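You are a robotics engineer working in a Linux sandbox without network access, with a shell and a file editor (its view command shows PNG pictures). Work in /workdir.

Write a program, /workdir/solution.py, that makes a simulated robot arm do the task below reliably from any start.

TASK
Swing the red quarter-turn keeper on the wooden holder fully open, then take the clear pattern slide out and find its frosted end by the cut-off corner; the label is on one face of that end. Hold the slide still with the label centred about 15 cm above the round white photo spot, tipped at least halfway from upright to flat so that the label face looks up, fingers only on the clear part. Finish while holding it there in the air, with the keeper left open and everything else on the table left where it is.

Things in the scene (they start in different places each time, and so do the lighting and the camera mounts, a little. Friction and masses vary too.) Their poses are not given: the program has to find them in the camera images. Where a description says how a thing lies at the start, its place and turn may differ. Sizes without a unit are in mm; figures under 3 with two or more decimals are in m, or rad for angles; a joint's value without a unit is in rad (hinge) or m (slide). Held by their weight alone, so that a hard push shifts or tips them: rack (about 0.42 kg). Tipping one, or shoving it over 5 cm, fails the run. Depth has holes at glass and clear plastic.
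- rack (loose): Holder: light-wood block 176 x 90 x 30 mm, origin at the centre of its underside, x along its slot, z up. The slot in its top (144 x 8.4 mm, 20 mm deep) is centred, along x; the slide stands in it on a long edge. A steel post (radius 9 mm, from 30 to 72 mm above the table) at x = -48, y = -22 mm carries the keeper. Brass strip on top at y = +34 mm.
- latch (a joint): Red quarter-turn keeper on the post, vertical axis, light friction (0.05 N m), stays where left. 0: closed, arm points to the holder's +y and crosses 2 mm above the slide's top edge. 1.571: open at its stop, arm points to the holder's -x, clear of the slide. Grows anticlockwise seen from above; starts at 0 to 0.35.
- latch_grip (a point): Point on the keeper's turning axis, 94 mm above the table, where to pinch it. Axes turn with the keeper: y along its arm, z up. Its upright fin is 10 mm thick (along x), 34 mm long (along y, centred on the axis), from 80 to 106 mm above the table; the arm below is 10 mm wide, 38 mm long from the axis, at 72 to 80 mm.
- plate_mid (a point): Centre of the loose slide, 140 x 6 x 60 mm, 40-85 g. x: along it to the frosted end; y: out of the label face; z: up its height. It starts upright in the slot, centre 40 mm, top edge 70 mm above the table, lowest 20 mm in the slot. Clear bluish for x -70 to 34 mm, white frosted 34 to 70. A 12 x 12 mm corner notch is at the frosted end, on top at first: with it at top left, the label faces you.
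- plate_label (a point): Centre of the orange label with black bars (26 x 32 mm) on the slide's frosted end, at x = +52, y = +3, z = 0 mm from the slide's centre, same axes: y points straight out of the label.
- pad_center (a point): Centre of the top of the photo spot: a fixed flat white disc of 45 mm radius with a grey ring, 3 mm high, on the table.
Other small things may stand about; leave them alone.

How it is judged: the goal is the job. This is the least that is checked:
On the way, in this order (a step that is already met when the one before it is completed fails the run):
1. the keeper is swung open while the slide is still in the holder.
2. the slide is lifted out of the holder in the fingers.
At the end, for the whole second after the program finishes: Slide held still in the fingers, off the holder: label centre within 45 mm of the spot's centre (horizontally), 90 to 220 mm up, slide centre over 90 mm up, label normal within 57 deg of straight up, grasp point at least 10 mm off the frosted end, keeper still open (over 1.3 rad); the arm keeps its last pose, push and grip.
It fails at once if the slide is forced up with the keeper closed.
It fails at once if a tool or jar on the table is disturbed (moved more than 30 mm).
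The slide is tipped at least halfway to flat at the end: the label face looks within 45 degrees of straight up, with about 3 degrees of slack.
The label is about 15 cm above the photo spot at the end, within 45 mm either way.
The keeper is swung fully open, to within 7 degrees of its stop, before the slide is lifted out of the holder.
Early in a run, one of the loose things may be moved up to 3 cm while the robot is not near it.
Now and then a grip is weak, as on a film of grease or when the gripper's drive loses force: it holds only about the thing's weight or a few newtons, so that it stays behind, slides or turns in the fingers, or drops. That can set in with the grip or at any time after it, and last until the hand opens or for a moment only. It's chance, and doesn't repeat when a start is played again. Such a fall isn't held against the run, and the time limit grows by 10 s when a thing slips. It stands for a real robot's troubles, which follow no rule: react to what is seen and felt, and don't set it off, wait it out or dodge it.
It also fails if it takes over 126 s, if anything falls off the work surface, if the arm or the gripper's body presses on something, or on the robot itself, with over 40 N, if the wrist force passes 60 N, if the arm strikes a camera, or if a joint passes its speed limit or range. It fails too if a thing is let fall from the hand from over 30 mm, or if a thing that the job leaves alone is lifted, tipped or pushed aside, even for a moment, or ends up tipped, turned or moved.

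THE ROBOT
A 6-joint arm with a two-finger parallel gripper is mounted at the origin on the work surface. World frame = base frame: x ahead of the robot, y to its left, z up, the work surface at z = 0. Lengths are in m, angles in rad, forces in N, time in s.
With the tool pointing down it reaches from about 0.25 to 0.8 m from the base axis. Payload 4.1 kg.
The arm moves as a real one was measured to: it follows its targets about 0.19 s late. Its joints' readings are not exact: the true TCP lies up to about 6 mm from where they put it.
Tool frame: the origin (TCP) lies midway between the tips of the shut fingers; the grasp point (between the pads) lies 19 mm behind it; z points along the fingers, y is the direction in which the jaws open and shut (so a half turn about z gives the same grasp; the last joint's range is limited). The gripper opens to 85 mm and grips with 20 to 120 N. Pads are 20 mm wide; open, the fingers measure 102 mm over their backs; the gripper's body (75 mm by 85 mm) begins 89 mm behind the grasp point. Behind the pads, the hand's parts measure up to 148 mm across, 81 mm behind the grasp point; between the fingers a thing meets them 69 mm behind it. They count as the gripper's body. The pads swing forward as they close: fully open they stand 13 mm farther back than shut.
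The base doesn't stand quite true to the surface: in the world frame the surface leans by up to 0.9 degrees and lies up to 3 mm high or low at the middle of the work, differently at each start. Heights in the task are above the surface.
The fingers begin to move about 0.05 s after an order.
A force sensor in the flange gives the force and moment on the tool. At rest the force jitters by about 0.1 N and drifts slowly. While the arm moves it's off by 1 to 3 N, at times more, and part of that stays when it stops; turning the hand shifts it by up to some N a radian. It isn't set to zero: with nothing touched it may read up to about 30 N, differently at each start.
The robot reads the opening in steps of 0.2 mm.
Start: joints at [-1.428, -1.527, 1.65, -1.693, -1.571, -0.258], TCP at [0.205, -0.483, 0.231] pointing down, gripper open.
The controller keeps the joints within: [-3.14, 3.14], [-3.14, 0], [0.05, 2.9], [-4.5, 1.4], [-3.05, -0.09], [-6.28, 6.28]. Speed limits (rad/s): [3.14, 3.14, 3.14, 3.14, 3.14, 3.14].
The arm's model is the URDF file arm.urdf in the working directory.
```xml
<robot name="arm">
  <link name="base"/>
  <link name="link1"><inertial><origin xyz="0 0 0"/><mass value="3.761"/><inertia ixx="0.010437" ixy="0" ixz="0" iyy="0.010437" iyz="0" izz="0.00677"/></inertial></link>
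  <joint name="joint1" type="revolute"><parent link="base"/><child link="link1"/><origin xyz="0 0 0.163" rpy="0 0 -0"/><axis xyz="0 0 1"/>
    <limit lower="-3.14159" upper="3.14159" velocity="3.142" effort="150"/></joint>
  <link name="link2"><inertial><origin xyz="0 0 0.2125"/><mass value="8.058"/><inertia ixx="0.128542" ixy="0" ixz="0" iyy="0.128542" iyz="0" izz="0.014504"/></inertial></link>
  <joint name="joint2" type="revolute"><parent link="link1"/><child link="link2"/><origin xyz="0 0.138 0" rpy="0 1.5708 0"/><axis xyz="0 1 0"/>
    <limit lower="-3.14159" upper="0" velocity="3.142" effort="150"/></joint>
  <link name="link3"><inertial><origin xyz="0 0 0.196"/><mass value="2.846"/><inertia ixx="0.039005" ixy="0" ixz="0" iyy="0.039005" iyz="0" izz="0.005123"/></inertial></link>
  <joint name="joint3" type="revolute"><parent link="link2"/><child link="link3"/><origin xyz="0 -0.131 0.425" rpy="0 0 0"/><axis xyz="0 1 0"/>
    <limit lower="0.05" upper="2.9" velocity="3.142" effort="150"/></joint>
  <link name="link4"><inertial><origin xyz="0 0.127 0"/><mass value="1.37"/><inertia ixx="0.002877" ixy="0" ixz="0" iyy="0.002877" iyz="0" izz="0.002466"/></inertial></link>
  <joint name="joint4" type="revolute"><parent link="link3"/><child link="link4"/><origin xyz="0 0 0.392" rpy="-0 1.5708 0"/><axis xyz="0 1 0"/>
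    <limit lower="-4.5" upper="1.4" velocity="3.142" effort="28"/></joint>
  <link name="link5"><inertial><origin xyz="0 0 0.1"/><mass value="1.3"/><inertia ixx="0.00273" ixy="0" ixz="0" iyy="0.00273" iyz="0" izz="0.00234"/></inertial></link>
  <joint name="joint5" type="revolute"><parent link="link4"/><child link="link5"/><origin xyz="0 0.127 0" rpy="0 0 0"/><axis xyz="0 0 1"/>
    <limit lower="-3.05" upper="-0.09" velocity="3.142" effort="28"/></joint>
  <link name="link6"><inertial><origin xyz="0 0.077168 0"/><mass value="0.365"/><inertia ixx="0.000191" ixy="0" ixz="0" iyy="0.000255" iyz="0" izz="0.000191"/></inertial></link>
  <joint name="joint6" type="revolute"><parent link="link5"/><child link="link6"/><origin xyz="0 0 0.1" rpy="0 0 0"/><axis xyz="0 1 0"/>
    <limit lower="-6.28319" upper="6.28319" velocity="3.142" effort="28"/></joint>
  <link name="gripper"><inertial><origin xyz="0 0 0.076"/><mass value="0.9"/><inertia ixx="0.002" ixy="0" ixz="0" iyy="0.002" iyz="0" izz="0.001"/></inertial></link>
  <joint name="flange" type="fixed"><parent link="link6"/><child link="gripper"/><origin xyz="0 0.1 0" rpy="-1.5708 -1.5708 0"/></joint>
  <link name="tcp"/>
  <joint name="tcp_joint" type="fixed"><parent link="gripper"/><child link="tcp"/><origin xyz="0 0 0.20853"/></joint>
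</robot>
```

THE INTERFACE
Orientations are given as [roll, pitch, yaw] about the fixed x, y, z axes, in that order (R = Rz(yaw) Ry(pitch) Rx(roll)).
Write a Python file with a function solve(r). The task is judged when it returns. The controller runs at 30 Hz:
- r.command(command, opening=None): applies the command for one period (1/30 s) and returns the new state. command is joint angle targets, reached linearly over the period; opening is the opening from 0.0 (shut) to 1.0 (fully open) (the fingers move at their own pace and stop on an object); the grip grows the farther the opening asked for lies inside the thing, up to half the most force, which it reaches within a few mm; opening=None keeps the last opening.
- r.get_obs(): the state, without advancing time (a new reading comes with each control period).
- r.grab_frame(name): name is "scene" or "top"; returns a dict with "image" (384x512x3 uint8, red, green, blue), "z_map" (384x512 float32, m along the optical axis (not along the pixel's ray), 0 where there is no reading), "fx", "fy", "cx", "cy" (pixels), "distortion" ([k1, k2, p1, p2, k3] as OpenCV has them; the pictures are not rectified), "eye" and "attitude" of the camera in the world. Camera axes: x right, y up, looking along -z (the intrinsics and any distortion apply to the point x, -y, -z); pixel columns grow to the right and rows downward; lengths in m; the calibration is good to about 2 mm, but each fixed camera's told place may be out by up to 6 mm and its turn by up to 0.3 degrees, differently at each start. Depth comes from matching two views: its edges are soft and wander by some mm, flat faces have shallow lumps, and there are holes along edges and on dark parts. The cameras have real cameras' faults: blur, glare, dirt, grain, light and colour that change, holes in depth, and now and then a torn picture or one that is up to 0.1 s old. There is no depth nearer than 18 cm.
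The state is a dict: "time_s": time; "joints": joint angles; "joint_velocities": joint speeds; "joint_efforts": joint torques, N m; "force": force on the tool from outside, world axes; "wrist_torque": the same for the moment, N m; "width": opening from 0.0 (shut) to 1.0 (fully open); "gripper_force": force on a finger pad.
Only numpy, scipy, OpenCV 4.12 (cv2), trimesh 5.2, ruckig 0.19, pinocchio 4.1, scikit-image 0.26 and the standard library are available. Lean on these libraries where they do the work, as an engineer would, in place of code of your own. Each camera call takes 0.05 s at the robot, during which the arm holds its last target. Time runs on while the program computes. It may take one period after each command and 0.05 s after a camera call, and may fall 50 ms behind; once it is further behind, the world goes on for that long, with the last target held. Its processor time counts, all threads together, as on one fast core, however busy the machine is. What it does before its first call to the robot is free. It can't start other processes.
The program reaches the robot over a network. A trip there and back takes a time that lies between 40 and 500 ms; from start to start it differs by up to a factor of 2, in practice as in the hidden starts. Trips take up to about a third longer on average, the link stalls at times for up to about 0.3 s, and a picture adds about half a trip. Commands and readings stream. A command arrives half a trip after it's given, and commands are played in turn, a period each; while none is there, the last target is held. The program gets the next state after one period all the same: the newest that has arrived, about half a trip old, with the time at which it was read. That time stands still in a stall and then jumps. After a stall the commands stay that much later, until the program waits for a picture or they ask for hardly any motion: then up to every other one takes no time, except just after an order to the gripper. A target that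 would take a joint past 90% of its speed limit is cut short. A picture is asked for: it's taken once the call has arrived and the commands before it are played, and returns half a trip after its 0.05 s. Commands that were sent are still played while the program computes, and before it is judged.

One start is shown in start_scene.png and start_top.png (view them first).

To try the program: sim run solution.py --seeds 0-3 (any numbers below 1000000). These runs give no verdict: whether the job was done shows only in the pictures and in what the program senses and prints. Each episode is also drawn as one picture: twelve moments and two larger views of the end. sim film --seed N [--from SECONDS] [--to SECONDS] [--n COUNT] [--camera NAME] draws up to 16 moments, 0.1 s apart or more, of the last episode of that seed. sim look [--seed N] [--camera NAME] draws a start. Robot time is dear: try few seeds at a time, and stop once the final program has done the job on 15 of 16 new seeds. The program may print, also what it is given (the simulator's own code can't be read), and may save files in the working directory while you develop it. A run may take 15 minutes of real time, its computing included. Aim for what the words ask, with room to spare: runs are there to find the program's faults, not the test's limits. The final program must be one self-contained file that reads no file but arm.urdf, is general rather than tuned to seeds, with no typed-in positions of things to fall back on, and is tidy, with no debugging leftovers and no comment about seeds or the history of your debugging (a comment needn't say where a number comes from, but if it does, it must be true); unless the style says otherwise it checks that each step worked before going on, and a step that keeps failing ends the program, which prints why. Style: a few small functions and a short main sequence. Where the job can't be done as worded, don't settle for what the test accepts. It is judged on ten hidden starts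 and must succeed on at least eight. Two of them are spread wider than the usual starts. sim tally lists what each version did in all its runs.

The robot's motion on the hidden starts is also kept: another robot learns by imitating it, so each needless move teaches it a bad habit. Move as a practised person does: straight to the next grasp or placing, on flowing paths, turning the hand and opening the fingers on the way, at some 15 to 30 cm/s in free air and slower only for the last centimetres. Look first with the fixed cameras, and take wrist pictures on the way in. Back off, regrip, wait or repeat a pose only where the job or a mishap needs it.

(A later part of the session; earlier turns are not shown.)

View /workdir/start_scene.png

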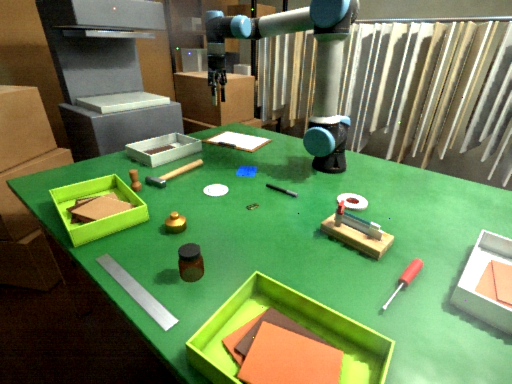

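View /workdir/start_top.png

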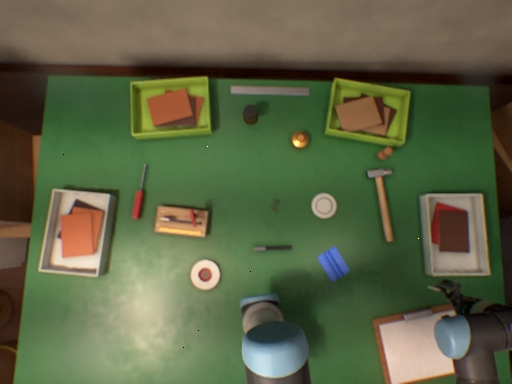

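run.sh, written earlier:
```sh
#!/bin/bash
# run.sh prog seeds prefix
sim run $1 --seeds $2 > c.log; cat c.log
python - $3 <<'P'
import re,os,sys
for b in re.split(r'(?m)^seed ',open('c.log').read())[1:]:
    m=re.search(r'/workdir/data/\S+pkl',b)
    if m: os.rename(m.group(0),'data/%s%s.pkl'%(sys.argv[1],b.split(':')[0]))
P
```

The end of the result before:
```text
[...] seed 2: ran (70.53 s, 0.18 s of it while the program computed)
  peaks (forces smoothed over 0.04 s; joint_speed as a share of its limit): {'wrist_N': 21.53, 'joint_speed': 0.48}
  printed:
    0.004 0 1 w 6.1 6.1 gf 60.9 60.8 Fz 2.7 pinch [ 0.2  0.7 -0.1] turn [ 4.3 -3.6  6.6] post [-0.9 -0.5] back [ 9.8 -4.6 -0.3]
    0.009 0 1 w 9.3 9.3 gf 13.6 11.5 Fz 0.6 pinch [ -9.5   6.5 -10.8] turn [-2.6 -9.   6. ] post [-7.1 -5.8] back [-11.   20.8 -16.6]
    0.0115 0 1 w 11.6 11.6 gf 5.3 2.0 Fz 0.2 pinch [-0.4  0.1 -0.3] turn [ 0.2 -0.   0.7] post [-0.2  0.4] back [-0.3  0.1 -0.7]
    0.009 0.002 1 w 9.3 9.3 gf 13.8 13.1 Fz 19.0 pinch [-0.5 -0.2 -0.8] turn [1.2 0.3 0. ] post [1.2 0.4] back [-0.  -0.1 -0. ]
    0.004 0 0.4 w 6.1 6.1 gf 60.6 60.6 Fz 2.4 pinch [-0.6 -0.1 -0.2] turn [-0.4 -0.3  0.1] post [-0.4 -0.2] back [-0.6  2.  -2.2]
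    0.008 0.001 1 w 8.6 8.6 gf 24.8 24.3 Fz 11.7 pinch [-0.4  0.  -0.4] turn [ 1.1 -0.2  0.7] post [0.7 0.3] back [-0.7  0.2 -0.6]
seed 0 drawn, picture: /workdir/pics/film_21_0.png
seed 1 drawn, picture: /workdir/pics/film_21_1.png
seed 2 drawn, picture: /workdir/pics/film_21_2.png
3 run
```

```bash
cd /workdir; cat > solution.py <<'E'
"""Open the keeper, take the slide out and hold its label, face up, over the photo spot.

A holder pose is (x, y, yaw). Points on things are (x, y, height above the table).
"""
import itertools
import os

import cv2
import numpy as np
import pinocchio as pin
import ruckig
from scipy import ndimage
from scipy.interpolate import BSpline
from scipy.optimize import least_squares
from scipy.spatial.transform import Rotation


def box(xs, ys, zs):
    return np.array(list(itertools.product(xs, ys, zs)), float)


BLOCK = box((-.088, .088), (-.045, .045), (0, .03))
POST = np.array([-.048, -.022, 0])
KEEPER = box((-.005, .005), (-.017, .017), (.08, .106)), box((-.005, .005), (0, .038), (.072, .08))
OPEN = 1.571                               # the keeper's stop
HOVER, PINCH = .135, .087                  # fingertip heights over and on the keeper's fin
GRASP = np.array([.002, 0, .042])          # fingertips on the slide, in the holder's axes
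LABEL = np.array([.052, .003, .04])        # label on the standing slide, x to its frosted end
SHOW_HEIGHT, SHOW_TILT = .15, np.radians(68)
CAP_HEIGHT = .358                          # blue wrist cap, behind the TCP on the tool's axis
STROKE, PERIOD, LAG = .085, 1 / 30, .2
TRIES = 3

MODEL = pin.buildModelFromUrdf(os.path.join(os.path.dirname(os.path.abspath(__file__)), "arm.urdf"))
DATA, TCP = MODEL.createData(), MODEL.getFrameId("tcp")


class Failed(Exception):
    """A step that cannot be completed; the text says why."""


def rot(axis, angle):
    return pin.rpy.rpyToMatrix(*(angle * np.eye(3)["xyz".index(axis)]))


def place(pose, points):
    return np.asarray(points) @ rot("z", pose[2]).T + [pose[0], pose[1], 0]


def wrap(angle, period=2 * np.pi):
    return (angle + period / 2) % period - period / 2


# ---------------------------------------------------------------- seeing

class View:
    """One picture, with its depth as world points and the table's plane as this camera sees it."""

    def __init__(self, r, name, plane=None):
        f = r.grab_frame(name)
        self.K = np.array([[f["fx"], 0, f["cx"]], [0, f["fy"], f["cy"]], [0, 0, 1]])
        self.distortion, self.eye = np.asarray(f["distortion"], float), np.asarray(f["eye"], float)
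        self.axes = Rotation.from_euler("xyz", f["attitude"]).as_matrix() * [1, -1, -1]
        self.red, self.green, self.blue = cv2.split(cv2.GaussianBlur(np.float32(f["image"]), (0, 0), .7))
        self.warmth = self.red - self.green
        self.holes = np.float32(f["z_map"] == 0)
        pixels = np.float32(np.dstack(np.indices(self.holes.shape)[::-1]))
        rays = cv2.undistortPoints(pixels.reshape(-1, 1, 2), self.K, self.distortion).reshape(pixels.shape)
        rays = np.dstack([rays, np.ones_like(self.holes)]) @ self.axes.T
        self.points = self.eye + rays * np.where(self.holes, np.nan, f["z_map"])[..., None]
        self.plane = fit_table(self.points[::3, ::3].reshape(-1, 3)) if plane is None else plane
        self.points[..., 2] -= self.points[..., :2] @ self.plane[:2] + self.plane[2]
        self.height = self.points[..., 2]

    def project(self, points):
        local = (to_world(points, self.plane).reshape(-1, 3) - self.eye) @ self.axes
        uv = cv2.projectPoints(local, np.zeros(3), np.zeros(3), self.K, self.distortion)[0]
        return uv.reshape(np.shape(points)[:-1] + (2,))


def to_world(points, plane):
    points = np.array(points, float)
    points[..., 2] += points[..., :2] @ plane[:2] + plane[2]
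    return points


def sample(image, uv):
    return ndimage.map_coordinates(image, [uv[..., 1], uv[..., 0]], order=1, mode="nearest")


def fit_table(points):
    """The table in front of the robot as z = a x + b y + c."""
    x, y, z = points[(abs(points - [.5, 0, 0]) < [.25, .45, .04]).all(axis=1)].T
    terms, plane = np.c_[x, y, np.ones_like(x)], np.array([0, 0, np.median(z)])
    for tolerance in (.015, .008, .005, .004):
        flat = abs(terms @ plane - z) < tolerance
        plane = np.linalg.lstsq(terms[flat], z[flat], rcond=None)[0]
    return plane


def spot_holder(view):
    """Rough pose: a tall red thing with the block's top lying around it."""
    keepers, count = ndimage.label((view.warmth > 15) & (abs(view.height - .097) < .022))
    wood = view.points[(abs(view.height - .03) < .012) & (view.warmth > 0)]
    best = (0, None)
    for blob in range(1, count + 1):
        post = view.points[keepers == blob].mean(axis=0)
        near = wood[np.linalg.norm(wood - post, axis=1) < .2] - post
        for yaw in np.radians(np.arange(0, 360, 3)):
            outside = (abs(near @ rot("z", yaw) + POST) - BLOCK[-1])[:, :2].max(axis=1)
            score = np.sum(outside < 0) - np.sum((outside > .004) & (outside < .025))
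            if score > best[0]:
                best = score, np.r_[(post - rot("z", yaw) @ POST)[:2], yaw]
    return best[1]


def outline(view, pose):
    """Points along the block's silhouette and their outward normals in the picture."""
    uv = view.project(place(pose, BLOCK))
    hull = cv2.convexHull(np.float32(uv), returnPoints=False).ravel()
    points, normals = [], []
    for a, b in zip(hull, np.roll(hull, -1)):
        length = np.linalg.norm(uv[b] - uv[a])
        for share in np.arange(2, length - 2, 1.5) / length:
            points.append(BLOCK[a] + share * (BLOCK[b] - BLOCK[a]))
            normals.append((uv[b] - uv[a])[::-1] * [1, -1] / length)
    return np.array(points), np.array(normals)


def edge_strength(view, uv, normals):
    """How clearly wood gives way to table across each pixel position."""
    red, green, blue = (sample(c, uv - normals) - sample(c, uv + normals) for c in (view.red, view.green, view.blue))
    return np.where(red - green > 4, red - green + .2 * np.sqrt(red ** 2 + green ** 2 + blue ** 2), 0)


def fit_holder(view, guess):
    """The holder's pose within 4 cm of the guess, and the share of its outline that fits."""
    points, normals = outline(view, guess)
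    uv = view.project(place(guess, points))
    slopes = np.array([view.project(place(guess + .001 * step, points)) - uv for step in np.eye(3)]) / .001
    shifts = box(np.linspace(-.04, .04, 17), np.linspace(-.04, .04, 17), np.linspace(-.24, .24, 9))
    trial = uv + np.tensordot(shifts, slopes, 1)
    contrast = sample(view.warmth, trial - 1.5 * normals) - sample(view.warmth, trial + 1.5 * normals)
    pose = guess + shifts[np.sqrt(contrast.clip(0)).sum(axis=1).argmax()]
    for reach in (4, 3, 2):
        points, normals = outline(view, pose)
        lines = view.project(place(pose, points)) + np.arange(-reach, reach + .1, .25)[:, None, None] * normals
        strength = edge_strength(view, lines, normals)
        peak = strength.argmax(axis=0)
        found = (strength.max(axis=0) > 10) & (peak > 0) & (peak < len(lines) - 1)
        edges = lines[peak, np.arange(len(peak))]

        def misfit(p):                     # p[3]: pixels by which blur swells the outline
            return np.r_[((view.project(place(p, points)) - edges) * normals).sum(axis=1)[found] + p[3], p[3]]

        fit = least_squares(misfit, np.r_[pose, 0], loss="cauchy", f_scale=reach / 4, x_scale=[.003, .003, .04, 1])
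        pose = fit.x[:3]
    return pose, np.sum(abs(fit.fun[:-1]) < 1) / len(points)


def keeper_angle(view, pose):
    """The angle at which the keeper's silhouette best matches the red in the picture."""
    half, zoom = 25, 4
    centre = view.project(place(pose, POST + [0, 0, .09]))
    redness = (view.warmth - abs(view.green - view.blue)).clip(0)
    patch = sample(redness, centre - half + np.dstack(np.indices((2 * half * zoom,) * 2)[::-1]) / zoom)

    def match(angle):
        mask = np.zeros(patch.shape, np.float32)
        for part in KEEPER:
            uv = (view.project(place(pose, POST + part @ rot("z", angle).T)) - centre + half) * zoom
            cv2.fillConvexPoly(mask, cv2.convexHull(np.int32(uv.round())), 1)
        return cv2.matchTemplate(patch, mask[zoom:-zoom, zoom:-zoom], cv2.TM_CCORR_NORMED).max()

    return max(np.linspace(0, OPEN, 25), key=match)


def frosted_end(view, pose):
    """+1 or -1: the end of the holder's x axis where the slide is white and gives depth."""
    def frostiness(end):
        uv = view.project(place(pose, box(end * np.linspace(.038, .066, 15), [0], [.05, .058])))
        return np.percentile(sample(view.blue, uv), 75) / 255 - sample(view.holes, uv).mean()

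    return max((1, -1), key=frostiness)


def find_spot(views):
    """Centre of the flat, evenly white disc on the table."""
    cell = .004
    grid = np.dstack(np.meshgrid(np.arange(.1, .9, cell), np.arange(-.6, .6, cell), [.003], indexing="ij"))
    radius = np.hypot(*np.mgrid[-15:16, -15:16]) * cell
    disc, rim = (np.float32(m / m.sum()) for m in (radius < .04, (radius > .05) & (radius < .06)))
    score = 0
    for view in views:
        uv = view.project(grid)
        white = sample(np.minimum(view.red, view.blue), uv)
        inner, outer = cv2.filter2D(white, -1, disc), cv2.filter2D(white, -1, rim)
        spread = sum(np.sqrt(abs(cv2.filter2D(white ** 2, -1, k) - m ** 2)) for k, m in ((disc, inner), (rim, outer)))
        raised = cv2.filter2D(sample(np.float32(view.height > .012), uv), -1, disc)
        score = score + (inner - outer - spread).clip(0) * (raised < .2)
    return grid[np.unravel_index(score.argmax(), score.shape)] if score.max() > 25 else None


def hand_error(view, hand):
    """Where the top camera sees the wrist cap, less where the joints put it; None if it isn't clear."""
    told = hand.act(np.array([0, 0, -CAP_HEIGHT]))
    told[2] -= view.plane @ [*told[:2], 1]
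    angles, radii = np.linspace(0, 2 * np.pi, 48, endpoint=False), np.arange(.02, .06, .0005)
    spokes, centre = np.c_[np.cos(angles), np.sin(angles), 0 * angles], told.copy()
    for _ in range(2):
        blueness = sample(view.blue - view.red, view.project(centre + radii[:, None, None] * spokes))
        rim = (centre + radii[(blueness[:-8] - blueness[8:]).argmax(axis=0) + 4, None] * spokes)[:, :2]
        fit = least_squares(lambda p: np.linalg.norm(rim - p[:2], axis=1) - p[2], np.r_[centre[:2], .038],
                            loss="cauchy", f_scale=.001)
        centre[:2] = fit.x[:2]
    clear = np.median(abs(fit.fun)) < .0015 and np.linalg.norm(centre - told) < .02
    return (centre - told)[:2] if clear else None


def find_label(view, expected):
    """Centre of the orange label in the air near the expected point, or None."""
    near = (np.linalg.norm(view.points - expected, axis=2) < .06) & (view.height > .09)
    orange = near & (view.warmth > .15 * view.red + 5) & (view.green - view.blue > .08 * view.red)
    return np.median(view.points[orange], axis=0) if orange.sum() >= 10 else None


class Scene:
    """What the cameras have found. The scene camera follows the holder once the arm hides it from above."""

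    def __init__(self, r):
        self.r = r
        for _ in range(TRIES):
            top, side = View(r, "top"), View(r, "scene")
            rough, self.spot = spot_holder(top), find_spot([top, side])
            if rough is None or self.spot is None:
                continue
            from_top, share = fit_holder(top, rough)
            self.from_side, self.side_share = fit_holder(side, from_top)
            if share > .75 and self.side_share > .4 and (abs(from_top - self.from_side) < [.018, .018, .07]).all():
                break
        else:
            raise Failed("the holder and the photo spot could not be made out")
        self.top_plane, self.side_plane = top.plane, side.plane
        self.plane = (top.plane + side.plane) / 2
        self.plane[2] -= .7 * (self.plane @ [.5, 0, 1])     # the base's height is surer than the cameras'
        self.side_to_top = from_top - self.from_side
        self.side_to_hand = self.side_to_top * [.5, .5, 1]
        self.keeper, self.end = keeper_angle(top, from_top), frosted_end(top, from_top)

    @property
    def holder(self):
        return self.from_side + self.side_to_hand

    def on_holder(self, point):
        return to_world(place(self.holder, point), self.plane)

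    def follow_holder(self):
        """Update the holder's pose; a large change has to show in two pictures."""
        last = self.from_side
        for _ in range(TRIES + 1):
            view = View(self.r, "scene", self.side_plane)
            pose, share = fit_holder(view, self.from_side)
            if share > .5 * self.side_share:
                if any((abs(pose - known) < [.008, .008, .06]).all() for known in (last, self.from_side)):
                    self.from_side = pose
                    return view
                last = pose
        raise Failed("the holder was lost from sight")

    def align_with(self, hand):
        error = hand_error(View(self.r, "top", self.top_plane), hand)
        if error is not None:
            self.side_to_hand = self.side_to_top - [*error, 0]


# ---------------------------------------------------------------- moving

def forward(q):
    pin.framesForwardKinematics(MODEL, DATA, q)
    return DATA.oMf[TCP].copy()


def joint_path(q, poses):
    """Joints for each pose in turn, starting from q; None if one is out of reach or near a joint's limit."""
    path = [q]
    for pose in poses:
        for _ in range(60):
            error = pin.log6(forward(q).actInv(pose)).vector
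            if abs(error).max() < 1e-6:
                break
            J = pin.computeFrameJacobian(MODEL, DATA, q, TCP)
            step = np.linalg.solve(J.T @ J + 1e-5 * np.eye(6), J.T @ error)
            q = q + step / max(1, abs(step).max() / .4)
        else:
            return None
        if (q < MODEL.lowerPositionLimit + .1).any() or (q > MODEL.upperPositionLimit - .1).any():
            return None
        path.append(q)
    return np.array(path)


def hand_pose(position, yaw, tilt=0.):
    """Fingers down and jaws across the direction yaw, then tilted about that direction."""
    return pin.SE3(rot("z", yaw) @ rot("x", np.pi + tilt), np.array(position, float))


class Arm:
    def __init__(self, r):
        self.r, self.state = r, r.get_obs()
        self.q, self.gap = np.array(self.state["joints"]), STROKE

    @property
    def pose(self):
        return forward(self.q)

    @property
    def yaw(self):
        return np.arctan2(*self.pose.rotation[1::-1, 0])

    @property
    def width(self):
        return self.state["width"] * STROKE

    def nearest_yaw(self, yaw):
        return self.yaw + wrap(yaw - self.yaw, np.pi)

    def holds(self, thickness):
        return self.state["gripper_force"] > 1 and .2 * thickness < self.width < thickness + .0015

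    def step(self):
        self.state = self.r.command(self.q, self.gap / STROKE)

    def wait(self, seconds):
        for _ in range(round(seconds / PERIOD)):
            self.step()

    def jaws(self, gap, speed=.07):
        for self.gap in np.linspace(self.gap, gap, int(abs(gap - self.gap) / speed / PERIOD) + 2)[1:]:
            self.step()

    def grip(self, gap):
        """Close to the gap and wait for the readings to show the fingers at rest."""
        start, widths = self.gap, []
        self.jaws(gap)
        for _ in range(round(2 / PERIOD)):
            self.step()
            widths.append((self.state["time_s"], self.width))
            recent = [w for t, w in widths if t > widths[-1][0] - .08]
            if self.width < start - .005 and widths[-1][0] - widths[0][0] > .08 and np.ptp(recent) < .0003:
                break

    def move(self, *poses, speed=.28, gap=None, going=lambda: True):
        """Flow past the poses to the last, setting the jaws on the way; brake if going() turns false."""
        corners = joint_path(self.q, poses)
        if corners is None:
            raise Failed("the hand cannot reach %s" % poses[-1].translation.round(2))
        degree = min(2, len(poses))
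        curve = BSpline(np.pad(np.linspace(0, 1, len(corners) - degree + 1), degree, "edge"), corners, degree)
        knots = np.linspace(0, 1, 120)
        travel = np.linalg.norm(np.diff([forward(q).translation for q in curve(knots)], axis=0), axis=1)
        turning = abs(np.diff(curve(knots), axis=0)).max(axis=1)
        clock = np.r_[0, np.cumsum(np.hypot(travel / speed, turning / 1.5))]      # time at full pace
        timer, want, now = ruckig.Ruckig(1, PERIOD), ruckig.InputParameter(1), ruckig.OutputParameter(1)
        want.target_position, want.max_velocity, want.max_acceleration, want.max_jerk = [clock[-1]], [1], [2.5], [12]
        gaps, result, unbroken = (self.gap, self.gap if gap is None else gap), ruckig.Result.Working, True
        while result == ruckig.Result.Working:
            if unbroken and not going():
                want.control_interface, unbroken = ruckig.ControlInterface.Velocity, False
            result = timer.update(want, now)
            now.pass_to_input(want)
            self.q = curve(np.interp(now.new_position[0], clock, knots))
            self.gap = np.interp(now.new_position[0], (0, clock[-1]), gaps)
            self.step()
        return unbroken


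# ---------------------------------------------------------------- the job

def turn_keeper(arm, scene):
    """Turn the pinched fin to its stop. True once the fin, square in the jaws, is seen to be there."""
    centre = arm.pose.translation - [0, 0, .0015]       # leaning on the holder keeps it from turning too
    arm.move(hand_pose(centre, arm.yaw))
    for _ in range(TRIES):
        rest = wrap(scene.holder[2] + OPEN + np.pi / 2 - arm.yaw - np.pi / 4, np.pi) + np.pi / 4
        arm.move(hand_pose(centre, arm.yaw + rest + .02))
        arm.wait(LAG)
        scene.follow_holder()
        arm.step()
        if not arm.holds(.01):
            return False
        if wrap(scene.holder[2] + OPEN + np.pi / 2 - arm.yaw, np.pi) < .04:
            jaw = arm.pose.rotation[:2, 1]              # the post is now midway between the jaws
            scene.side_to_hand[:2] += jaw * (jaw @ (centre - scene.on_holder(POST))[:2])
            return True
    return False


def open_keeper(arm, scene):
    def on_axis(height):
        return hand_pose(scene.on_holder(POST + [0, 0, height]), arm.nearest_yaw(scene.holder[2] + scene.keeper + np.pi / 2))

    for attempt in range(TRIES):
        arm.move(on_axis(HOVER), gap=.045)
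        arm.wait(LAG)
        view = scene.follow_holder()
        if attempt == 0:
            scene.align_with(arm.pose)
        else:
            scene.keeper = keeper_angle(view, scene.from_side)
        arm.move(on_axis(HOVER - .01), on_axis(PINCH), speed=.15, gap=.035)
        arm.grip(.0085)
        opened = arm.holds(.01) and turn_keeper(arm, scene)
        arm.jaws(.03, speed=.15)
        if opened:
            return
        print("the keeper was not opened; trying again")
    raise Failed("the keeper would not open")


def grasp_slide(arm, scene):
    """Come down on the middle of the slide from beside the open keeper, and grip it."""
    yaw = arm.nearest_yaw(scene.holder[2])
    for _ in range(TRIES):
        way = [GRASP]
        if arm.pose.translation[2] > scene.on_holder(GRASP)[2] + .01:
            way = [[-.015, -.016, .092], [GRASP[0], 0, .092], GRASP]
        arm.move(*(hand_pose(scene.on_holder(point), yaw) for point in way), speed=.15, gap=.04)
        arm.grip(0)
        if arm.holds(.006):
            return
        arm.jaws(.03, speed=.15)
    raise Failed("the fingers found no slide in the holder")


def carry_poses(arm, scene):
    """The shortest way up out of the slot and over to the spot, tipping the slide about its level long axis."""
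    start, yaw = arm.pose, arm.yaw
    label = start.actInv(scene.on_holder(LABEL * [scene.end, scene.end, 1]))
    tilt = SHOW_TILT * scene.end * np.sign(np.cos(yaw - scene.holder[2]))
    target = to_world(scene.spot + [0, 0, SHOW_HEIGHT], scene.plane)
    lift = [hand_pose(start.translation + [0, 0, rise], yaw) for rise in (.04, .08)]
    top, options = start.translation + [0, 0, .135], []
    for turn in np.radians(np.arange(-180, 181, 15)):
        end = target - hand_pose(target, yaw + turn, tilt).rotation @ label
        poses = lift + [hand_pose(top + s * (end - top) + [0, 0, .06 * s * (1 - s)], yaw + s * turn, s * tilt)
                        for s in np.linspace(0, 1, 5)]
        path = joint_path(arm.q, poses)
        if path is not None and path[:, 2].max() < 2.5:
            options.append((np.linalg.norm(np.diff(path, axis=0) * [2, 2, 2, 1, 1, .6], axis=1).sum(), poses))
    if not options:
        raise Failed("the arm cannot hold the slide over the spot")
    return min(options, key=lambda option: option[0])[1]


def centre_label(arm, scene):
    """See that the label is up over the spot, and shift the hand if the slide has slipped in the fingers."""
    target = scene.spot + [0, 0, SHOW_HEIGHT]
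    for name, plane in (("top", scene.top_plane), ("scene", scene.side_plane)) * 2:
        arm.wait(LAG)
        label = find_label(View(scene.r, name, plane), target)
        arm.step()
        if not arm.holds(.006):
            return False
        if label is not None:
            if np.linalg.norm(target - label) < .022:
                return True
            arm.move(pin.SE3(arm.pose.rotation, arm.pose.translation + target - label))
    raise Failed("the slide is held, but its label was not seen over the spot")


def show_slide(arm, scene):
    for _ in range(TRIES):
        grasp_slide(arm, scene)
        if arm.move(*carry_poses(arm, scene), going=lambda: arm.holds(.006)) and centre_label(arm, scene):
            return
        print("the slide slipped out of the fingers")
        scene.follow_holder()
    raise Failed("the slide kept slipping")


def solve(r):
    try:
        arm, scene = Arm(r), Scene(r)
        open_keeper(arm, scene)
        show_slide(arm, scene)
        print("done: the label is held over the spot")
    except Failed as reason:
        print("stopped:", reason)
E
cat > off.py <<'E'
import pickle,time,numpy as np,solution as S,glob,sys
np.set_printoptions(precision=1,suppress=True,linewidth=200); U=np.array([1e3,1e3,57.3])
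class R:
    def __init__(s,d): s.d=d; s.n=0
    def grab_frame(s,n): s.n+=1; return s.d[n][min(len(s.d[n])-1,(s.n-1)//2)]
if __name__=='__main__':
  for k in range(14):
    r=R(pickle.load(open(f'data/s{k}.pkl','rb'))); t=time.process_time(); sc=S.Scene(r); t=time.process_time()-t
    v=S.View(r,'scene')
    mv=max(abs((S.fit_holder(v,sc.from_side+d)[0]-sc.from_side)*U).max() for d in([.03,0,.1],[0,.03,-.15],[-.02,-.02,.2]))
    print(k,r.n,'%.2fs'%t,sc.holder*U,sc.side_to_top*U,'%.2f'%sc.side_share,'keeper %.2f %.2f'%(sc.keeper,S.keeper_angle(v,sc.from_side)),sc.end,sc.spot*1e3,'%.1f'%mv)
  for k in range(4):
    d=pickle.load(open(f'data/e{k}.pkl','rb')); F={t:(q,fs) for t,q,o,fs in d['frames']}
    pl=S.View(R({'top':[F['start'][1][0]]}),'top').plane
    print(k,[S.hand_error(S.View(R({'top':[F[t][1][0]]}),'top',pl),S.forward(F[t][0]))*1e3 for t in('hover','low')],[[4,1.1],[-7.9,8.2],[5.1,-.5],[-.2,-4.6]][k])
E
OMP_NUM_THREADS=1 python off.py
```

```text
0 3 0.40s [564.4 121.1 178.5] [11.5  3.4 -0.6] 0.79 keeper 0.33 0.20 1 [ 644. -204.    3.] 0.6
1 3 0.41s [ 522.8 -244.2  170.4] [-6.9  4.3 -0.3] 0.83 keeper 0.13 0.00 1 [532. 240.   3.] 1.1
2 3 0.34s [559.6 126.2 211. ] [ 8.4 -1.2 -0.8] 0.97 keeper 0.20 0.00 1 [ 464. -252.    3.] 0.3
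3 3 0.22s [574.5 137.9  37.1] [ 2.1 -2.9 -0.5] 0.96 keeper 0.13 0.46 1 [ 572. -288.    3.] 0.2
4 3 0.23s [ 517.6 -235.3  192.1] [-2.7  0.5 -2.8] 0.67 keeper 0.13 0.00 1 [492. 296.   3.] 2.0
5 3 0.23s [ 413.3 -241.8  289.6] [-7.4  1.2 -1.5] 0.93 keeper 0.13 0.20 1 [556. 220.   3.] 0.4
6 3 0.28s [610.2 262.1 301.4] [1.5 1.  1.7] 0.77 keeper 0.00 0.00 1 [ 504. -108.    3.] 0.3
7 3 0.25s [571.6 287.6 247.4] [ 2.6 -1.4  0.3] 0.90 keeper 0.13 0.13 1 [ 508. -140.    3.] 0.1
8 3 0.24s [637.2 145.6  84.7] [-1.5 -1.1 -0.9] 0.86 keeper 0.00 0.26 1 [ 560. -140.    3.] 0.2
9 3 0.27s [630.6  63.9 107.3] [10.6  0.2 -0.9] 0.80 keeper 0.07 0.20 1 [ 604. -176.    3.] 0.2
10 3 0.21s [ 437.7 -233.3  227.6] [-3.6 -6.8 -0.5] 0.86 keeper 0.20 0.00 1 [584. 124.   3.] 1.1
Traceback (most recent call last):
  File "/workdir/off.py", line 8, in <module>
    r=R(pickle.load(open(f'data/s{k}.pkl','rb'))); t=time.process_time(); sc=S.Scene(r); t=time.process_time()-t
                                                                             ~~~~~~~^^^
  File "/workdir/solution.py", line 242, in __init__
    raise Failed("the holder and the photo spot could not be made out")
solution.Failed: the holder and the photo spot could not be made out
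```

```bash
cd /workdir; cat > off2.py <<'E'
from off import *
import cv2
src=open('solution.py').read().replace("    return grid[np.unravel_index(score.argmax()","    global SC; SC=score\n    return grid[np.unravel_index(score.argmax()"); exec(compile(src,'s','exec'),S.__dict__)
for k in range(14):
    r=R(pickle.load(open(f'data/s{k}.pkl','rb'))); T,V=S.View(r,'top'),S.View(r,'scene'); o=[]
    for vs in([T],[V],[T,V]):
        S.find_spot(vs); sc=S.SC.copy(); i=np.unravel_index(sc.argmax(),sc.shape); m=sc.max(); sc[max(0,i[0]-10):i[0]+10,max(0,i[1]-10):i[1]+10]=0; o.append((np.array(i),round(float(m)),round(float(sc.max()))))
    p,sh=S.fit_holder(T,S.spot_holder(T)); p2,sh2=S.fit_holder(V,p)
    print(k,*o,'%.2f %.2f'%(sh,sh2),(p-p2)*U)
E
python off2.py
```

```text
0 (array([137,  99]), 109, 2) (array([135,  99]), 148, 0) (array([136,  99]), 239, 2) 1.00 0.79 [11.5  3.4 -0.6]
1 (array([107, 211]), 118, 2) (array([109, 210]), 134, 1) (array([108, 210]), 200, 2) 1.00 0.83 [-6.9  4.3 -0.3]
2 (array([92, 87]), 92, 0) (array([90, 87]), 122, 1) (array([91, 87]), 196, 1) 1.00 0.97 [ 8.4 -1.2 -0.8]
3 (array([118,  78]), 100, 0) (array([118,  79]), 140, 2) (array([118,  78]), 237, 2) 1.00 0.96 [ 2.1 -2.9 -0.5]
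4 (array([ 99, 224]), 111, 2) (array([ 98, 224]), 67, 1) (array([ 98, 224]), 171, 2) 0.99 0.67 [-2.7  0.5 -2.8]
5 (array([114, 205]), 122, 0) (array([115, 205]), 162, 1) (array([114, 205]), 280, 1) 1.00 0.93 [-7.4  1.2 -1.5]
6 (array([101, 124]), 71, 0) (array([101, 123]), 102, 1) (array([101, 123]), 173, 1) 1.00 0.77 [1.5 1.  1.7]
7 (array([102, 115]), 104, 3) (array([102, 115]), 77, 0) (array([102, 115]), 181, 3) 1.00 0.90 [ 2.6 -1.4  0.3]
8 (array([115, 115]), 63, 2) (array([115, 115]), 73, 2) (array([115, 115]), 136, 2) 0.97 0.86 [-1.5 -1.1 -0.9]
9 (array([127, 106]), 109, 0) (array([125, 106]), 147, 5) (array([126, 106]), 233, 5) 0.97 0.80 [10.6  0.2 -0.9]
10 (array([121, 181]), 121, 1) (array([121, 182]), 159, 7) (array([121, 181]), 264, 7) 1.00 0.86 [-3.6 -6.8 -0.5]
11 (array([ 96, 207]), 82, 1) (array([ 97, 207]), 51, 6) (array([ 96, 207]), 125, 6) 1.00 0.46 [-15.7  10.5 -15.9]
12 (array([115, 103]), 113, 0) (array([115, 102]), 120, 1) (array([115, 103]), 228, 1) 1.00 0.90 [ 0.7  4.4 -0. ]
13 (array([102, 209]), 80, 2) (array([100, 208]), 161, 0) (array([101, 208]), 219, 2) 1.00 0.88 [ 8.8  1.  -1. ]
```

```bash
cd /workdir; python - <<'E'
s=open('solution.py').read()
s=s.replace("""    contrast = sample(view.warmth, trial - 1.5 * normals) - sample(view.warmth, trial + 1.5 * normals)
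    pose = guess + shifts[np.sqrt(contrast.clip(0)).sum(axis=1).argmax()]
""","""    hue = view.warmth / (view.red + view.green + 20)
    inner, outer = sample(hue, trial - 1.5 * normals), sample(hue, trial + 1.5 * normals)
    contrast = (inner.clip(-.05, .15) - outer.clip(-.15, .05)).clip(0)
    pose = guess + shifts[contrast.sum(axis=1).argmax()]
""")
open('solution.py','w').write(s)
E
OMP_NUM_THREADS=1 python off.py
```

```text
0 3 0.30s [564.4 121.2 178.5] [11.5  3.3 -0.5] 0.79 keeper 0.33 0.20 1 [ 644. -204.    3.] 0.4
1 3 0.28s [ 522.8 -244.3  170.4] [-6.8  4.5 -0.3] 0.81 keeper 0.13 0.00 1 [532. 240.   3.] 1.0
2 3 0.27s [559.6 126.3 211. ] [ 8.5 -1.2 -0.9] 0.98 keeper 0.20 0.00 1 [ 464. -252.    3.] 0.3
3 3 0.25s [574.5 137.9  37.1] [ 2.1 -2.9 -0.5] 0.96 keeper 0.13 0.46 1 [ 572. -288.    3.] 0.2
4 3 0.26s [ 517.4 -235.4  192.1] [-2.2  0.6 -2.8] 0.69 keeper 0.13 0.00 1 [492. 296.   3.] 1.9
5 3 0.27s [ 413.4 -241.8  289.6] [-7.6  1.1 -1.2] 0.93 keeper 0.13 0.20 1 [556. 220.   3.] 0.6
6 5 0.56s [610.1 262.1 301.5] [1.4 1.  1.6] 0.80 keeper 0.00 0.00 1 [ 504. -108.    3.] 41.3
7 3 0.27s [571.5 287.5 247.4] [ 2.5 -1.5  0.4] 0.90 keeper 0.13 0.13 1 [ 508. -140.    3.] 0.1
8 3 0.26s [637.2 145.6  84.7] [-1.5 -1.1 -0.9] 0.86 keeper 0.00 0.26 1 [ 560. -140.    3.] 0.2
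9 3 0.27s [630.7  63.9 107.3] [10.4  0.2 -0.9] 0.80 keeper 0.07 0.20 1 [ 604. -176.    3.] 0.3
10 3 0.24s [ 438.  -233.1  227.6] [-4.3 -7.1 -0.7] 0.86 keeper 0.20 0.00 1 [584. 124.   3.] 0.6
11 3 0.25s [578.5 -92.2 192.4] [-6.5  1.1 -1.5] 0.60 keeper 0.20 0.13 1 [484. 228.   3.] 0.3
12 3 0.27s [431.5 304.2 275.4] [ 0.7  4.4 -0.1] 0.90 keeper 0.07 0.07 1 [ 560. -188.    3.] 0.1
13 3 0.27s [ 536.6 -122.   297.7] [ 8.7  0.8 -1.1] 0.88 keeper 0.00 0.07 1 [504. 232.   3.] 0.6
0 [array([ 0.1, -1.5]), array([-0. , -1.7])] [4, 1.1]
1 [array([-7.9, 16.2]), array([-8.5, 16.6])] [-7.9, 8.2]
2 [array([ 2.1, -2.5]), array([ 2.2, -2. ])] [5.1, -0.5]
3 [array([-2.7, -3.2]), array([-3.3, -3. ])] [-0.2, -4.6]
```

```bash
cd /workdir; python - <<'E'
s=open('solution.py').read()
a=s.index('def spot_holder'); b=s.index('def outline')
s=s[:a]+'''def best_by_depth(view, poses):
    """Of the poses, the one whose footprint takes in most of the block's top and least of the table."""
    near = np.linalg.norm(view.points[..., :2] - poses[:, :2].mean(axis=0), axis=2) < .17
    weight = 1. * (abs(view.height[near] - .03) < .011) - (view.height[near] < .011)
    points, scores = view.points[near], np.zeros(len(poses))
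    for yaw in np.unique(poses[:, 2]):
        same, axes = poses[:, 2] == yaw, rot("z", yaw)[:2, :2]
        (x, y), (cx, cy) = (points[:, :2] @ axes).T, (poses[same, :2] @ axes).T
        scores[same] = ((abs(x - cx[:, None]) < BLOCK[-1, 0]) & (abs(y - cy[:, None]) < BLOCK[-1, 1])) @ weight
    return scores.max(), poses[scores.argmax()]


def spot_holder(view):
    """Rough pose: a tall red thing with the block's top lying around it."""
    keepers, count = ndimage.label((view.warmth > 15) & (abs(view.height - .097) < .022))
    options = [(0, None)]
    for blob in range(1, count + 1):
        post = view.points[keepers == blob].mean(axis=0)
        yaws = np.radians(np.arange(0, 360, 5))
        options.append(best_by_depth(view, np.array([[*(post - rot("z", yaw) @ POST)[:2], yaw] for yaw in yaws])))
    return max(options, key=lambda option: option[0])[1]


'''+s[b:]
a=s.index('    points, normals = outline(view, guess)'); b=s.index('    for reach in (4, 3, 2)')
s=s[:a]+'''    shifts = np.linspace(-.04, .04, 15)
    pose = best_by_depth(view, guess + box(shifts, shifts, np.linspace(-.24, .24, 7)))[1]
'''+s[b:]
s=s.replace("CAP_HEIGHT = .358","CAP_HEIGHT = .343")
open('solution.py','w').write(s)
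E
OMP_NUM_THREADS=1 python off.py
```

```text
0 3 0.31s [564.4 121.1 178.5] [11.5  3.3 -0.5] 0.79 keeper 0.33 0.20 1 [ 644. -204.    3.] 0.5
1 3 0.29s [ 522.7 -244.2  170.4] [-6.8  4.5 -0.3] 0.81 keeper 0.13 0.00 1 [532. 240.   3.] 1.0
2 3 0.30s [559.6 126.2 211. ] [ 8.4 -1.2 -0.8] 0.99 keeper 0.20 0.00 1 [ 464. -252.    3.] 0.3
3 3 0.27s [574.6 137.9  37.1] [ 2.1 -2.8 -0.7] 0.96 keeper 0.13 0.46 1 [ 572. -288.    3.] 0.1
4 3 0.29s [ 517.3 -235.4  192.1] [-2.1  0.7 -2.7] 0.69 keeper 0.13 0.00 1 [492. 296.   3.] 1.7
5 3 0.29s [ 413.4 -241.8  289.6] [-7.5  1.2 -1.2] 0.93 keeper 0.13 0.20 1 [556. 220.   3.] 0.5
6 3 0.38s [610.2 262.2 301.4] [1.4 0.9 1.7] 0.77 keeper 0.00 0.00 1 [ 504. -108.    3.] 0.3
7 3 0.34s [571.5 287.6 247.4] [ 2.4 -1.5  0.4] 0.90 keeper 0.13 0.13 1 [ 508. -140.    3.] 0.0
8 3 0.30s [637.1 145.6  84.7] [-1.5 -1.1 -0.9] 0.86 keeper 0.00 0.26 1 [ 560. -140.    3.] 0.1
9 3 0.29s [630.7  63.9 107.4] [10.5  0.  -0.7] 0.79 keeper 0.07 0.20 1 [ 604. -176.    3.] 0.3
10 3 0.25s [ 437.9 -233.2  227.6] [-4.1 -7.  -0.6] 0.88 keeper 0.20 0.00 1 [584. 124.   3.] 0.9
11 3 0.26s [578.6 -92.1 192.3] [-6.6  1.1 -1.6] 0.63 keeper 0.20 0.13 1 [484. 228.   3.] 0.6
12 3 0.32s [431.5 304.2 275.4] [ 0.8  4.4 -0.1] 0.90 keeper 0.07 0.07 1 [ 560. -188.    3.] 0.1
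13 3 0.30s [ 536.5 -122.1  297.7] [ 8.8  0.8 -1. ] 0.88 keeper 0.00 0.07 1 [504. 232.   3.] 0.4
0 [array([4.8, 0.8]), array([4.6, 0.7])] [4, 1.1]
1 [array([-3.8, 11.1]), array([-4.8, 11.7])] [-7.9, 8.2]
2 [array([6.5, 0.1]), array([6.3, 0.4])] [5.1, -0.5]
3 [array([ 1.2, -2. ]), array([ 0.2, -1.9])] [-0.2, -4.6]
```

```bash
cd /workdir; cat > dev.py <<'E'
import sys; sys.path.insert(0,'/workdir')
import pickle,time,numpy as np
import solution as S
np.set_printoptions(precision=1,suppress=True,linewidth=200); U=np.array([1e3,1e3,57.3])
class W:
    def __init__(s,r): s.r=r; s.log=[]; s.frames=[]; s.q=None
    def t(s): return s.r.get_obs()['time_s']
    def get_obs(s): return s.r.get_obs()
    def command(s,q,g=None):
        o=s.r.command(q,g); s.q=q; s.log.append((q,g,o)); return o
    def grab_frame(s,n):
        f=s.r.grab_frame(n); s.frames.append((n,s.q,s.t(),f)); return f
def hook(w):
    fh=S.Scene.follow_holder; al=S.Scene.align_with; fl=S.find_label; gr=S.Arm.grip
    def follow(s):
        p=s.from_side; v=fh(s); print('t %.1f holder d'%w.t(),(s.from_side-p)*U,'post d',(S.place(s.from_side,S.POST)-S.place(p,S.POST))[:2]*1e3,'k %.2f'%S.wrap(S.Arm.yaw.fget(w.arm)-np.pi/2-s.holder[2]-.8,np.pi).__add__(.8)); return v
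    def align(s,h):
        p=s.side_to_hand; al(s,h); print('holder',s.holder*U,'align',(s.side_to_hand-p)*U,'keeper %.2f end %d'%(s.keeper,s.end),'spot',s.spot*1e3)
    def label(v,e):
        l=fl(v,e); print('t %.1f label'%w.t(),None if l is None else (l-e)*1e3,'q',np.round(w.q*57.3)); return l
    def grip(a,g):
        w.arm=a; gr(a,g); print('t %.1f grip w %.1f f %.1f'%(w.t(),a.width*1e3,a.state['gripper_force']))
    ai=S.Arm.__init__
    def init(a,r): ai(a,r); w.arm=a
    S.Arm.__init__=init; S.Scene.follow_holder=follow; S.Scene.align_with=align; S.find_label=label; S.Arm.grip=grip
def solve(r,W=W):
    w=W(r); hook(w)
    try: S.solve(w)
    finally:
        fn='/workdir/data/r_%d.pkl'%(time.time()*1e6); pickle.dump(dict(log=w.log,frames=w.frames),open(fn,'wb')); print(fn)
E
./run.sh dev.py 0-3 r
```

```text
seed 0: ran (18.51 s, 0.47 s of it while the program computed)
  peaks (forces smoothed over 0.04 s; joint_speed as a share of its limit): {'wrist_N': 16.3, 'joint_speed': 0.47}
  printed:
    t 5.8 holder d [0.4 0.1 0.1] post d [0.4 0.1] k 0.33
    holder [565.6 121.9 178.5] align [0.7 0.7 0. ] keeper 0.33 end 1 spot [ 644. -204.    3.]
    t 8.2 grip w 8.9 f 17.9
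    t 10.8 holder d [ 0.1 -0.3  0.3] post d [-0.  0.] k 1.59
    t 13.5 grip w 3.0 f 60.3
    t 16.8 label [ 1.4  2.2 -2.4] q [  -4.  -49.   86. -134. -158.   -8.]
    done: the label is held over the spot
    /workdir/data/r_1799221112613275.pkl
seed 1: ran (20.74 s, 0.42 s of it while the program computed)
  peaks (forces smoothed over 0.04 s; joint_speed as a share of its limit): {'wrist_N': 17.6, 'joint_speed': 0.47}
  printed:
    t 5.5 holder d [-0.3  0.2  0.1] post d [-0.3  0.3] k 0.13
    holder [ 523.  -252.9  170.5] align [ 0.5 -8.9  0. ] keeper 0.13 end 1 spot [532. 240.   3.]
    t 8.7 grip w 8.9 f 18.1
    t 11.6 holder d [-5.  -2.2  0.1] post d [-5.  -2.1] k 1.59
    t 14.5 grip w 3.0 f 60.4
    t 18.8 label [-2.9  5.4 -2. ] q [  39.  -58.   96. -119. -158.   10.]
    done: the label is held over the spot
    /workdir/data/r_1799221115330340.pkl
seed 2: ran (20.69 s, 0.5 s of it while the program computed)
  peaks (forces smoothed over 0.04 s; joint_speed as a share of its limit): {'wrist_N': 17.25, 'joint_speed': 0.47}
  printed:
    t 6.5 holder d [-0.3 -0.1  0.1] post d [-0.5 -0. ] k 0.19
    holder [556.8 124.9 211.1] align [-2.4 -1.2  0. ] keeper 0.20 end 1 spot [ 464. -252.    3.]
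    t 9.3 grip w 8.9 f 17.7
    t 12.3 holder d [ 0.9 -0.3  1.1] post d [0.  0.3] k 1.57
    t 15.1 grip w 2.7 f 60.2
    t 18.8 label [ 7.7 -0.6 -5.4] q [ -12.  -64.  109. -132. -158.    4.]
    done: the label is held over the spot
    /workdir/data/r_1799221114321107.pkl
seed 3: ran (18.8 s, 0.5 s of it while the program computed)
  peaks (forces smoothed over 0.04 s; joint_speed as a share of its limit): {'wrist_N': 18.97, 'joint_speed': 0.47}
  printed:
    t 5.6 holder d [ 0.   0.1 -0.1] post d [-0.   0.2] k 0.13
    holder [574.4 138.5  37. ] align [-0.2  0.5  0. ] keeper 0.13 end 1 spot [ 572. -288.    3.]
    t 8.2 grip w 8.9 f 17.9
    t 10.9 holder d [-0.5 -1.6 -0.3] post d [-0.8 -1.5] k 1.60
    t 13.5 grip w 2.7 f 60.2
    t 17.1 label [ 3.5  2.4 -1.9] q [-67. -64.  96. -72. -35. -55.]
    done: the label is held over the spot
    /workdir/data/r_1799221111997240.pkl
seed 0 drawn, picture: /workdir/pics/film_25_0.png
seed 1 drawn, picture: /workdir/pics/film_25_1.png
seed 2 drawn, picture: /workdir/pics/film_25_2.png
seed 3 drawn, picture: /workdir/pics/film_25_3.png
4 run
```

View /workdir/pics/film_25_1.png

View /workdir/pics/film_25_3.png

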